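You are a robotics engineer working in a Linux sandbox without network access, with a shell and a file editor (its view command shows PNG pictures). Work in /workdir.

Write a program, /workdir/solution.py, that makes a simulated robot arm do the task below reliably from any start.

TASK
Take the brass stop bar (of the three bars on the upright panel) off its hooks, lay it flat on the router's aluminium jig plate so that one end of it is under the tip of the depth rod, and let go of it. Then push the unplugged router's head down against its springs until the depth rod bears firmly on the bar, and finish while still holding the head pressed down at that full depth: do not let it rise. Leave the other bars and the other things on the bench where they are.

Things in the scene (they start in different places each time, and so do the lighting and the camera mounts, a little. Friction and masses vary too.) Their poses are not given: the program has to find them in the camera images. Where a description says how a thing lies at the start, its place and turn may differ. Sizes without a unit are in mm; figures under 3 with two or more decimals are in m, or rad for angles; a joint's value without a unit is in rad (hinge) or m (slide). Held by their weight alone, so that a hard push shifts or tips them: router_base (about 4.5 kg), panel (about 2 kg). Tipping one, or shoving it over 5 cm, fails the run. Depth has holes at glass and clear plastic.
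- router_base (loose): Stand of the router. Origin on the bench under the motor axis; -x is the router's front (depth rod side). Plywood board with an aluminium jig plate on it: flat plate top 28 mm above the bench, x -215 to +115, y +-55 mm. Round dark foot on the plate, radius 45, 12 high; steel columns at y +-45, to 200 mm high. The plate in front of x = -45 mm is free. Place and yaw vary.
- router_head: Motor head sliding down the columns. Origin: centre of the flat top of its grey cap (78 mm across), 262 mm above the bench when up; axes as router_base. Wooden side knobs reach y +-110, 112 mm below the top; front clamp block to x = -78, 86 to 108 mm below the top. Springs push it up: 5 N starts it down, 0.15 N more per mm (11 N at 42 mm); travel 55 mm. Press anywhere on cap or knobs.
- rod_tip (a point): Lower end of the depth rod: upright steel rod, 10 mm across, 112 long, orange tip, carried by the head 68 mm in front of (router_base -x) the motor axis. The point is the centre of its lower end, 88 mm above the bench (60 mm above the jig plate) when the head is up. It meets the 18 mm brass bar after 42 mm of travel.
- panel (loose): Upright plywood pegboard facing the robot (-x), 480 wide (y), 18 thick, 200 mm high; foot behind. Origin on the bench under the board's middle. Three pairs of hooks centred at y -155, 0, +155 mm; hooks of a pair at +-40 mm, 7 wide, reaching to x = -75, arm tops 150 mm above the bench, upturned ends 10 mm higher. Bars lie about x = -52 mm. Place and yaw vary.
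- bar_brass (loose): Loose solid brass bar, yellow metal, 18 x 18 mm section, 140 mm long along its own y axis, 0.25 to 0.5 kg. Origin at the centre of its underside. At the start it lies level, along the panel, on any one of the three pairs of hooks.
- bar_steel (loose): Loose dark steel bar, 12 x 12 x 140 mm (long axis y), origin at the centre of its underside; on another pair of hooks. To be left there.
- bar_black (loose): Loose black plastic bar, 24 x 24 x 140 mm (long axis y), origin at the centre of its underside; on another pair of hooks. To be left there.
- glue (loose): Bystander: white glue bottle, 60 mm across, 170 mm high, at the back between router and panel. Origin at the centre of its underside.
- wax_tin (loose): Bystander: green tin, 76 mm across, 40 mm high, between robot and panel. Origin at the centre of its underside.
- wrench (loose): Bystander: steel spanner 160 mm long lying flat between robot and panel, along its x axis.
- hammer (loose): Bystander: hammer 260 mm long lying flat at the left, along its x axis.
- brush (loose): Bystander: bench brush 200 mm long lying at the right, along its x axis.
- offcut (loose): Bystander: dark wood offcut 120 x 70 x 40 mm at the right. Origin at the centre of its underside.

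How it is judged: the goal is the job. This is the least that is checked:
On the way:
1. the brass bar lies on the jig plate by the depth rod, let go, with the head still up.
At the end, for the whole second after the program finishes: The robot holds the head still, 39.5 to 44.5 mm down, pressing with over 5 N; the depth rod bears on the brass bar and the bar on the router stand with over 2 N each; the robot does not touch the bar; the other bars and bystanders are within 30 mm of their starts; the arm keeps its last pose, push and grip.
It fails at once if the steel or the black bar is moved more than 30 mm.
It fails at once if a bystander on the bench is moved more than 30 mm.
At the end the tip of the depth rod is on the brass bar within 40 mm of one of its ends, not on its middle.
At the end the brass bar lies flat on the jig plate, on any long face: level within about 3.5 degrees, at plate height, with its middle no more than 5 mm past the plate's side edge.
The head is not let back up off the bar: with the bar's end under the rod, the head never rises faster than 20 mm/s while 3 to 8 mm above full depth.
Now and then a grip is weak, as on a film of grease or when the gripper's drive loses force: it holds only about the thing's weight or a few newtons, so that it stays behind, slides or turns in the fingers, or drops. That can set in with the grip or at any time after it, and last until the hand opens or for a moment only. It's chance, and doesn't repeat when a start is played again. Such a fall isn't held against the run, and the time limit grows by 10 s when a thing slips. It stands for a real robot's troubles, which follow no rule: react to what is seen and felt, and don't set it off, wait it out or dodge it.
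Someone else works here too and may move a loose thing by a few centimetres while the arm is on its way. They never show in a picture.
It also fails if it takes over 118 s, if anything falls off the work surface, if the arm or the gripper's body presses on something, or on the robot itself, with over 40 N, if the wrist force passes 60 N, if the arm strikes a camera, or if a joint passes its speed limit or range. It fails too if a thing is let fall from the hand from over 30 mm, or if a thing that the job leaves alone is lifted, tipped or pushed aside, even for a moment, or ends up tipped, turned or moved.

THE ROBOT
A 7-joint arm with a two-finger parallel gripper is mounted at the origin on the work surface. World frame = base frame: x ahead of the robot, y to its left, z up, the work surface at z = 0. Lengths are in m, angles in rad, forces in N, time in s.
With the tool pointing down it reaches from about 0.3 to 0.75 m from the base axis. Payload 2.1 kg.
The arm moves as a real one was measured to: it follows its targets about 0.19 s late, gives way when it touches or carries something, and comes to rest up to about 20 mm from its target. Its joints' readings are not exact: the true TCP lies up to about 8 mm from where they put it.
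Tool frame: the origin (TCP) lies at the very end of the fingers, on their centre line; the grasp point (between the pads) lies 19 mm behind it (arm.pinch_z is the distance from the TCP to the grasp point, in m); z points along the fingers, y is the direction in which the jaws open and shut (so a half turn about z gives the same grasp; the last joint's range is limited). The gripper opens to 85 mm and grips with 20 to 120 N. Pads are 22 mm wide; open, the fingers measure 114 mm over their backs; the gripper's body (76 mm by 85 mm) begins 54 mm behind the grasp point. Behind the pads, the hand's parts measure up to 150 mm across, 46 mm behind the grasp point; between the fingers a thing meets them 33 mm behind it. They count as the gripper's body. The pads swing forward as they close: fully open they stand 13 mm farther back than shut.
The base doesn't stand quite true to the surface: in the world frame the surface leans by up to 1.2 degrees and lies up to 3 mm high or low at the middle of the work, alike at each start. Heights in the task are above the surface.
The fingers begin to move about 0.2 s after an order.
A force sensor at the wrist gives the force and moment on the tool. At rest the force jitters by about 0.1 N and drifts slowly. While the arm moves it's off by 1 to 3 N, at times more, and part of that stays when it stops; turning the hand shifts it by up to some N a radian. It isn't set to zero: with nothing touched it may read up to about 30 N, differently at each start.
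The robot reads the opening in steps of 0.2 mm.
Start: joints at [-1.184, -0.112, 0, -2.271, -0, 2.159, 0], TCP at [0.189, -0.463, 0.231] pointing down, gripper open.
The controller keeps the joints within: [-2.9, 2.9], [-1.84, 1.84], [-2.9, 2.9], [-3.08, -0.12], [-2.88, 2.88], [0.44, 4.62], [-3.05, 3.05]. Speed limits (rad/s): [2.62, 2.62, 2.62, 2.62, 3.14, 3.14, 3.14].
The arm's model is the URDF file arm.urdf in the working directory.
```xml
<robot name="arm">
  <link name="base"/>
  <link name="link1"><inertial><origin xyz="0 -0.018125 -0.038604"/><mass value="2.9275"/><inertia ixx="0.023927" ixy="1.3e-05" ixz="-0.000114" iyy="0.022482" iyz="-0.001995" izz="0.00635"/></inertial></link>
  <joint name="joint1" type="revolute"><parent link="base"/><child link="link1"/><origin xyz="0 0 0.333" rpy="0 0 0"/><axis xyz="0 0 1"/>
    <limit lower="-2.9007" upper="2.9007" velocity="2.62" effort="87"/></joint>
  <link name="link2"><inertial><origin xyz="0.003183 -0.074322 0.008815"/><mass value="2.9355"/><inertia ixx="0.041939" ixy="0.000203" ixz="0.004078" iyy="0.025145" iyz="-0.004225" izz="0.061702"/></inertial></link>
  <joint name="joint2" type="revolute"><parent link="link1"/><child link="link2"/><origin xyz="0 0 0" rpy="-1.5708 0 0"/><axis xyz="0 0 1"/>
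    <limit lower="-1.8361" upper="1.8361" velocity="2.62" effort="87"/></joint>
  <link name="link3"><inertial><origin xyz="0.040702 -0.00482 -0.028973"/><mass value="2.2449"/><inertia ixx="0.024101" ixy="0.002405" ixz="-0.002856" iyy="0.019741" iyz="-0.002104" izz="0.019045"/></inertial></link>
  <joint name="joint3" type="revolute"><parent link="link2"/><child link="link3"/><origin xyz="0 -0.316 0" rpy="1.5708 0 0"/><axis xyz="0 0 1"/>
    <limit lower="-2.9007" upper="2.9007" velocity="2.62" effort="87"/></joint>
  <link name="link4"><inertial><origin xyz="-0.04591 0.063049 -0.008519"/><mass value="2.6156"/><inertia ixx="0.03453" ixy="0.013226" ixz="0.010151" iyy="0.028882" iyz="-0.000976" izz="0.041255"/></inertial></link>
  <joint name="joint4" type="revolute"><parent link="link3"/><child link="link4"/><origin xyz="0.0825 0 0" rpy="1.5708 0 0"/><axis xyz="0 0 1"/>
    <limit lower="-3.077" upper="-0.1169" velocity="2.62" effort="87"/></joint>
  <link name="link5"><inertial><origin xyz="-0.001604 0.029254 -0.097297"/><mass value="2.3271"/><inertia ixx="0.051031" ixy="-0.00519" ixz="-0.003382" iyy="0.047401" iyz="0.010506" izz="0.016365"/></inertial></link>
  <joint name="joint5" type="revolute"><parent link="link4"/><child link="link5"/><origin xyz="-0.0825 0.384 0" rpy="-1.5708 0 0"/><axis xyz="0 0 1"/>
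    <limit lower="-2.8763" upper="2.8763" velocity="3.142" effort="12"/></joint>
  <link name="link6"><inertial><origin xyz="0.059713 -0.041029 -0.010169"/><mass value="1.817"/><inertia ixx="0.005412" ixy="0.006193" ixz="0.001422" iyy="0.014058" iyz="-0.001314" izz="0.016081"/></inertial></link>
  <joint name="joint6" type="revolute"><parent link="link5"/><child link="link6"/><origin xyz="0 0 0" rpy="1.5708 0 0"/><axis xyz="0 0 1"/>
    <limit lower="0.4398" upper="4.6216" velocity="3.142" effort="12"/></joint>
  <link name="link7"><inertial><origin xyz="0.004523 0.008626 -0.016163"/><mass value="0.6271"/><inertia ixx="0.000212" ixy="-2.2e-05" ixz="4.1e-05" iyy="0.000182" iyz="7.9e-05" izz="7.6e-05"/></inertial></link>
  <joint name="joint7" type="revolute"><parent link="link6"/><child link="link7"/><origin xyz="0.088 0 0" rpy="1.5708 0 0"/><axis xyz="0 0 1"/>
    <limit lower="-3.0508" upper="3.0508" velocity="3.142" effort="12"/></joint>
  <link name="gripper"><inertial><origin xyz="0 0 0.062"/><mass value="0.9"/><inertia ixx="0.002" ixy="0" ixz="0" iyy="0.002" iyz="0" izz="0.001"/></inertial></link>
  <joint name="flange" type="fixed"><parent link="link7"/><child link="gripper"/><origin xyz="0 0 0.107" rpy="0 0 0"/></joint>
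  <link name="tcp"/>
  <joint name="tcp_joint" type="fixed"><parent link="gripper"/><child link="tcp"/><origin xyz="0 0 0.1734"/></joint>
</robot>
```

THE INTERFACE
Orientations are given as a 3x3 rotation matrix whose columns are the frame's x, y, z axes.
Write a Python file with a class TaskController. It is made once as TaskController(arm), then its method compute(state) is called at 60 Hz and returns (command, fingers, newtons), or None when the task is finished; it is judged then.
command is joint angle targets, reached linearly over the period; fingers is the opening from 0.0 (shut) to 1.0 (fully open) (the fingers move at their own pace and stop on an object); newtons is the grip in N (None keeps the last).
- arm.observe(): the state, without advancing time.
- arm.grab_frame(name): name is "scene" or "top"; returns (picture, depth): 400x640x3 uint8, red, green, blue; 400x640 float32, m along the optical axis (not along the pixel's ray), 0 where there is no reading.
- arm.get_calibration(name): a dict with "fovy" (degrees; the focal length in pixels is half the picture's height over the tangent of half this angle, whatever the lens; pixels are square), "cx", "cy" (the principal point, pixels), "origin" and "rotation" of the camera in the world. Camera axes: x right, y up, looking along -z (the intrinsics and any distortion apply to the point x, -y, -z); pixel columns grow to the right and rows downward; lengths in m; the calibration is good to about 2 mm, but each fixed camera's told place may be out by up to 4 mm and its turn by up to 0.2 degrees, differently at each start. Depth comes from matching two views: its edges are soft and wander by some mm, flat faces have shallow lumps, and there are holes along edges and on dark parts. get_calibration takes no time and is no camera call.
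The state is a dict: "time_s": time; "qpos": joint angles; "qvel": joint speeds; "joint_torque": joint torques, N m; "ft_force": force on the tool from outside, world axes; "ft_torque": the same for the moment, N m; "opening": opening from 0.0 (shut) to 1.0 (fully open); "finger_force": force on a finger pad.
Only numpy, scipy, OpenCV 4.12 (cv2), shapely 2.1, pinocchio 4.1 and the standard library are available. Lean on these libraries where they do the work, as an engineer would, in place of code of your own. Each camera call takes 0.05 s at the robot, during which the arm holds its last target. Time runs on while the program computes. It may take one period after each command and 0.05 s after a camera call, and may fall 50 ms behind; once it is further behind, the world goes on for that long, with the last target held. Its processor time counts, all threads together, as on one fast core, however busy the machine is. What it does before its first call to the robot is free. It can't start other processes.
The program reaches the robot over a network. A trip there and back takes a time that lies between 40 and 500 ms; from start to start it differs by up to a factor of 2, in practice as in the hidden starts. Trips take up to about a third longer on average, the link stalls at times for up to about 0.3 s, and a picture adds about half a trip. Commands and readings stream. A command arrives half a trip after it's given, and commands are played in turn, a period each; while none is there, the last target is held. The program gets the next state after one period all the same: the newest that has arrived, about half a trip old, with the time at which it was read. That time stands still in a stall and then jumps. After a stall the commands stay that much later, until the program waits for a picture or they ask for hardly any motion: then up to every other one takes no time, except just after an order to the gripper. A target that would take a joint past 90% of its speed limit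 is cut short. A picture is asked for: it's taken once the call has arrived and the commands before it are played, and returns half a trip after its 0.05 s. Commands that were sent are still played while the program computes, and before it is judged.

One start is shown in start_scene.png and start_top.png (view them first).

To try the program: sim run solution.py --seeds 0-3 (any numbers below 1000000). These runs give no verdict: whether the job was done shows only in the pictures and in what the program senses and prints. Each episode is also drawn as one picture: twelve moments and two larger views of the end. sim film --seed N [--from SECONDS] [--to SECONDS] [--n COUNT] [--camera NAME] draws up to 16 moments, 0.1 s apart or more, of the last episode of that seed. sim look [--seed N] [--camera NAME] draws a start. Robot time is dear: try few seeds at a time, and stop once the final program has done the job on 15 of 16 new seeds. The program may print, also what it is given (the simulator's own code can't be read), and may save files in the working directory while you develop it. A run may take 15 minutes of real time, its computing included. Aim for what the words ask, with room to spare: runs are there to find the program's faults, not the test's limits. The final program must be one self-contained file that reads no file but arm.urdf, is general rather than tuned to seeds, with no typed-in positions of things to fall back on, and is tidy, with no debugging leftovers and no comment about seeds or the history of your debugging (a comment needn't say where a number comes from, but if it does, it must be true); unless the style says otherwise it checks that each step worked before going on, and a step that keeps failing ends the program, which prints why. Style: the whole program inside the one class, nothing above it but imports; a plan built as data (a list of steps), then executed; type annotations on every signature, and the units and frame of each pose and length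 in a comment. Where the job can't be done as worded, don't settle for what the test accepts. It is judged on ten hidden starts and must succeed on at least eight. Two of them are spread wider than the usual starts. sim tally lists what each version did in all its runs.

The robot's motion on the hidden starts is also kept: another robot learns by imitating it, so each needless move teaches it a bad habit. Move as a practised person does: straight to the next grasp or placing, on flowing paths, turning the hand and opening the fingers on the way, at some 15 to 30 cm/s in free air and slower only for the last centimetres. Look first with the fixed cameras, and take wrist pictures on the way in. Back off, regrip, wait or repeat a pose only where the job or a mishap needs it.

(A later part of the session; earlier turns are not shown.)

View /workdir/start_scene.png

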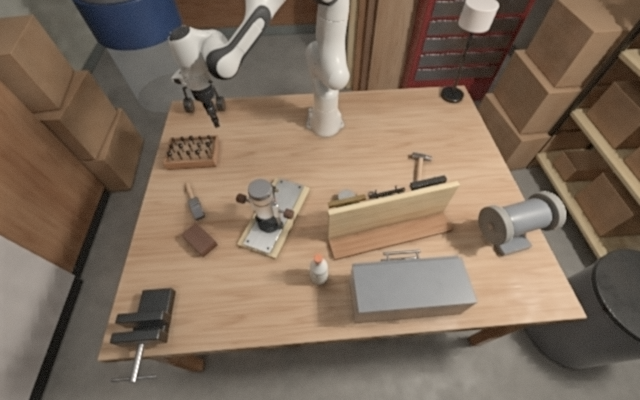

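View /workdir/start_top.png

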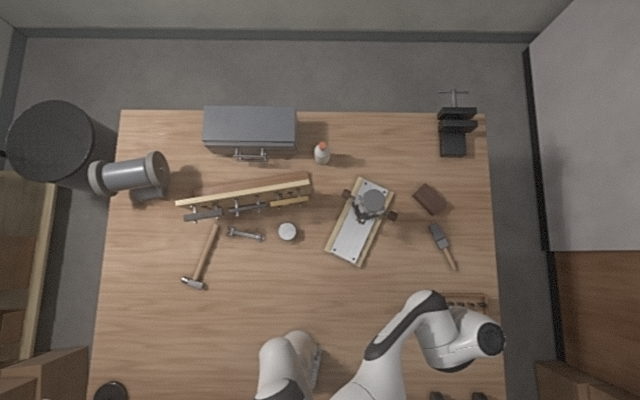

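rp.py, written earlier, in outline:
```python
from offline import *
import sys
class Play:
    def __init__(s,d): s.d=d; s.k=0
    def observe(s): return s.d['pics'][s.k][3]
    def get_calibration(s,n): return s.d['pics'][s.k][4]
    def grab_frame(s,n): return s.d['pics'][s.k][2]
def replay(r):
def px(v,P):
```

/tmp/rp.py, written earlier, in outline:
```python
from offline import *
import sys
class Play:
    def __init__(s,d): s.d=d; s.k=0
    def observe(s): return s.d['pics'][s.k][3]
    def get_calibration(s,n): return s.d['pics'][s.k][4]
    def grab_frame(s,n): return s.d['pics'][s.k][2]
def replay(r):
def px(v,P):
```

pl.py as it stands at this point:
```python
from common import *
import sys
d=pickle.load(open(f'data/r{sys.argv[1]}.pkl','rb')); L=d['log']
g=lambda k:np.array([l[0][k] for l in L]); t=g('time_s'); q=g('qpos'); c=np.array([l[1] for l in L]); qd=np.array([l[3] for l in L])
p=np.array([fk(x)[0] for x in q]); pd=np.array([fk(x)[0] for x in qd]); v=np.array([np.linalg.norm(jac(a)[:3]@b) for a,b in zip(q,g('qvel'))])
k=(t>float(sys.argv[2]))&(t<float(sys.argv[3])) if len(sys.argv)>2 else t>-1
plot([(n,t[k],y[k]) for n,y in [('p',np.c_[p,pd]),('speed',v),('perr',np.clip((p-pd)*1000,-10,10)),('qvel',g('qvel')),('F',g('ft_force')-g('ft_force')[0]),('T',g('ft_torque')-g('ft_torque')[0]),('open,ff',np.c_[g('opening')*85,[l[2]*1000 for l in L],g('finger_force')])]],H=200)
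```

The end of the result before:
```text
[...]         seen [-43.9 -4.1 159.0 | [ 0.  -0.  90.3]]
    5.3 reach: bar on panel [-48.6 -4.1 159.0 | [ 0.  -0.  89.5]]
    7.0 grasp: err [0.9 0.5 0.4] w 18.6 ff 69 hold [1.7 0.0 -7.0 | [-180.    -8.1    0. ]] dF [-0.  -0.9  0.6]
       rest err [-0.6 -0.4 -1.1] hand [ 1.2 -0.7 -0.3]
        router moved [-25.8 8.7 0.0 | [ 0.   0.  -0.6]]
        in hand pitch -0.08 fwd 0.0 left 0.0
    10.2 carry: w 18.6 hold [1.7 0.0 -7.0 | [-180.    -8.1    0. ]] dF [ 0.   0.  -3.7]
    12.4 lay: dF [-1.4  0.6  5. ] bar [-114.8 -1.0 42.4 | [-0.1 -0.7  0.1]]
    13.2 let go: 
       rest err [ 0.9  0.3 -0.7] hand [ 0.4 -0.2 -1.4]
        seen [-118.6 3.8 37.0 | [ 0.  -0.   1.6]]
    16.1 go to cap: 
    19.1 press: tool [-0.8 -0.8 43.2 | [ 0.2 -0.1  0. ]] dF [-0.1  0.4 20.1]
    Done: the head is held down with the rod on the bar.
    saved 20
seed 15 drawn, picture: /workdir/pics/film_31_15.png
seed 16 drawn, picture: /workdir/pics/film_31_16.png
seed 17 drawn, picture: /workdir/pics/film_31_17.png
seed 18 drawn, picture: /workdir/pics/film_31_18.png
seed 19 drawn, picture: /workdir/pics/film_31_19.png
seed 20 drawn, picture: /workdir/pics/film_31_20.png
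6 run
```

```bash
cd /workdir; cat > show.py <<'E'
from rp import *
ims=[]
for a in sys.argv[1:]:
    r,k,x,y=a.split(','); k=int(k)
    for kk,n,c,v,d in replay(r):
        if kk==k:
            P=np.array([[float(x),float(y),.03]]); b=c._find_bar(v); print(a,n,f(b))
            Q=P if b is None else c._placed(b,np.array([[x,y,.009] for x in np.linspace(-.07,.07,3) for y in(-.009,.009)]))
            y=v._replace(rgb=cv2.applyColorMap(np.clip(v.yellow*110,0,255).astype('u1'),cv2.COLORMAP_TURBO)[...,::-1].astype('f4'))
            h=v._replace(rgb=cv2.applyColorMap(np.clip(np.nan_to_num(v.points[...,2]+.01)*2000,0,255).astype('u1'),cv2.COLORMAP_TURBO)[...,::-1].astype('f4'))
            ims.append(np.vstack([zoom(i,Q,P[0],45,45,4) for i in(v,y,h)])); break
cv2.imwrite('v.png',np.hstack(ims))
E
python3 show.py 19,6,.55,-.06 19,5,.55,-.06 16,8,.45,-.15 16,7,.45,-.15 18,4,.4,.22
```

View /workdir/v.png

View /workdir/pics/film_31_15.png

```text
19,6,.55,-.06 top   557.1   -58.5   36.8 -130.17
19,5,.55,-.06 scene None
16,8,.45,-.15 top None
16,7,.45,-.15 scene None
18,4,.4,.22 top None
```

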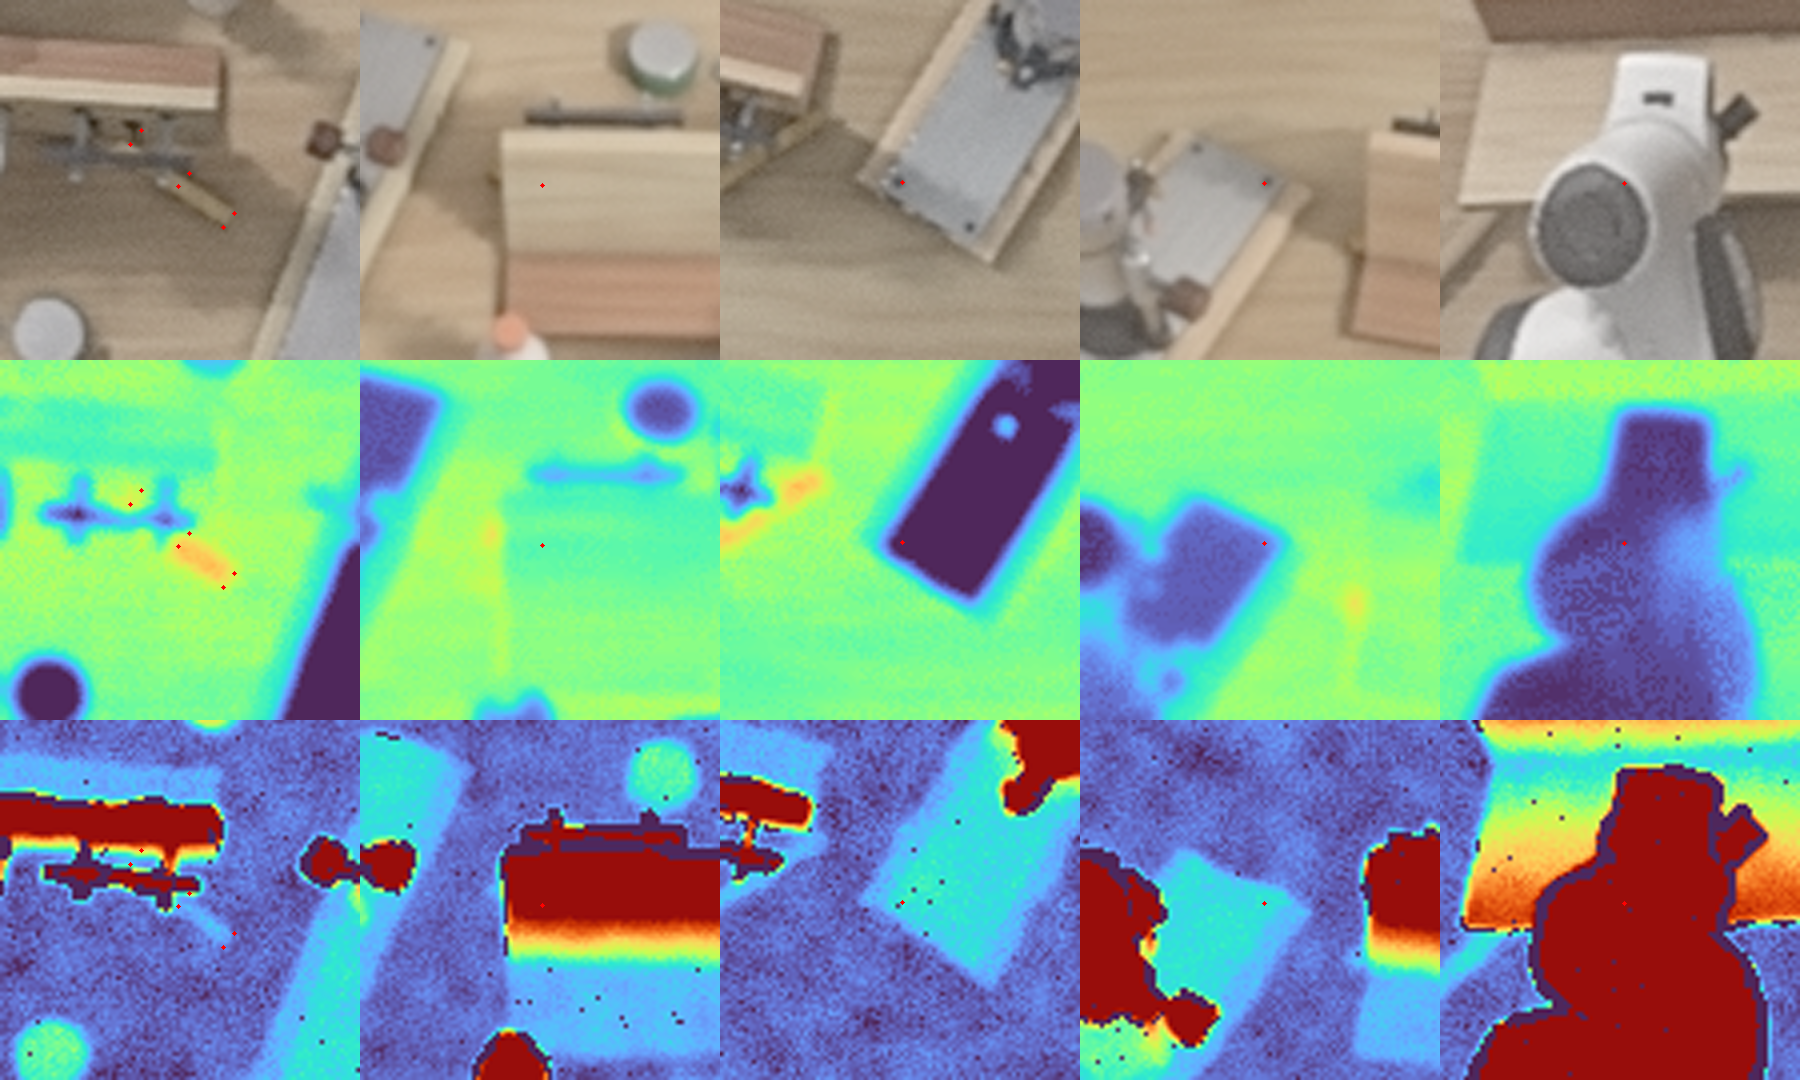

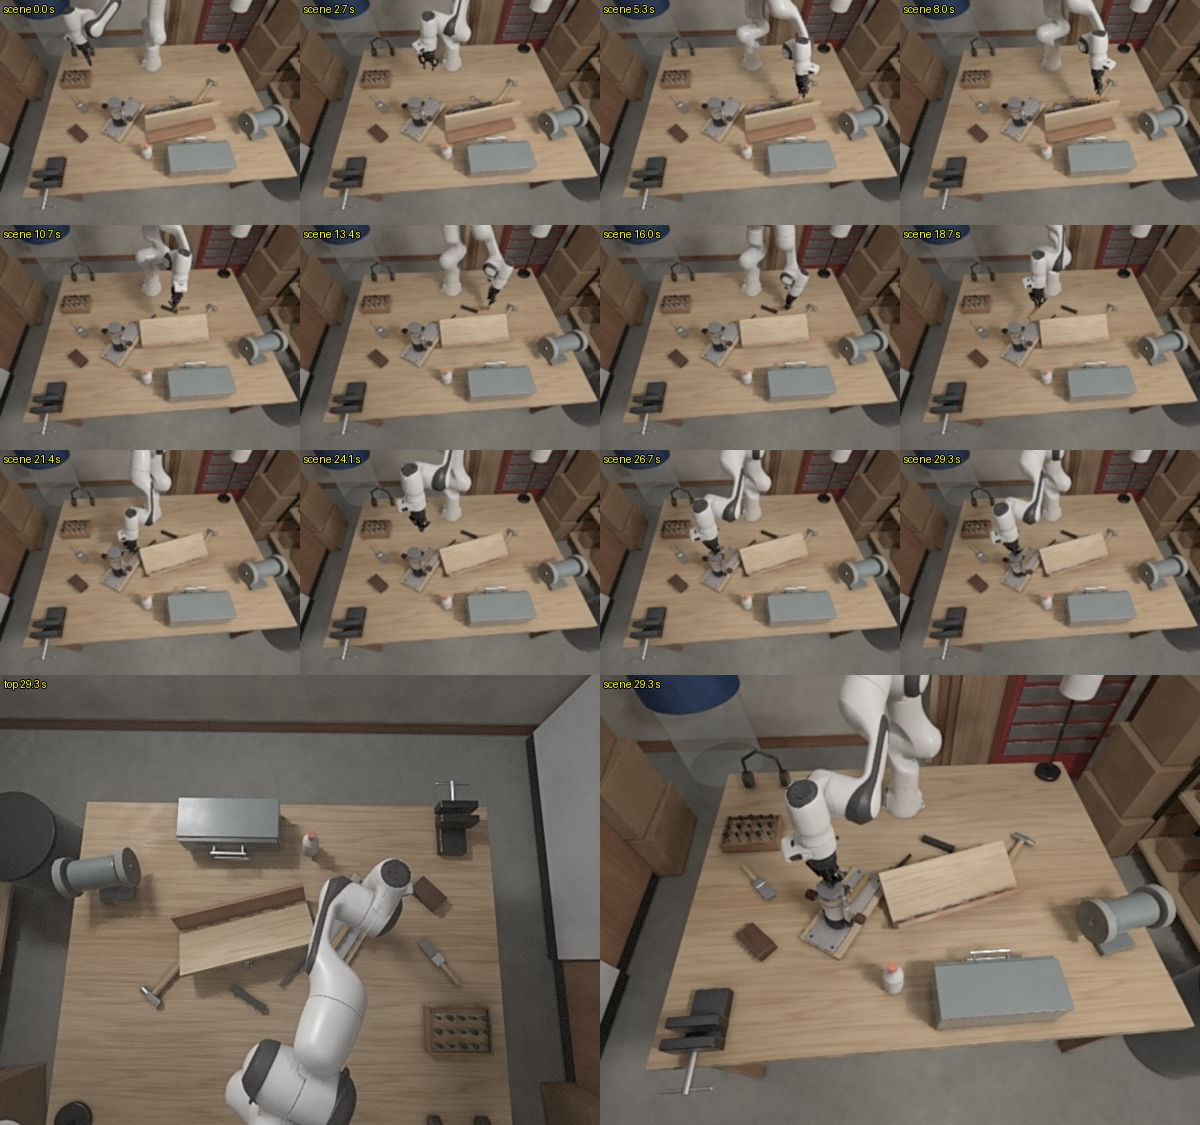

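```bash
cd /workdir; sim film --seed 15 --from 7.4 --to 8.9 --n 16 --camera top; python3 pl.py 18 6 9.5
```

View /workdir/v.png

```text
picture: /workdir/pics/part_0_15.png
```

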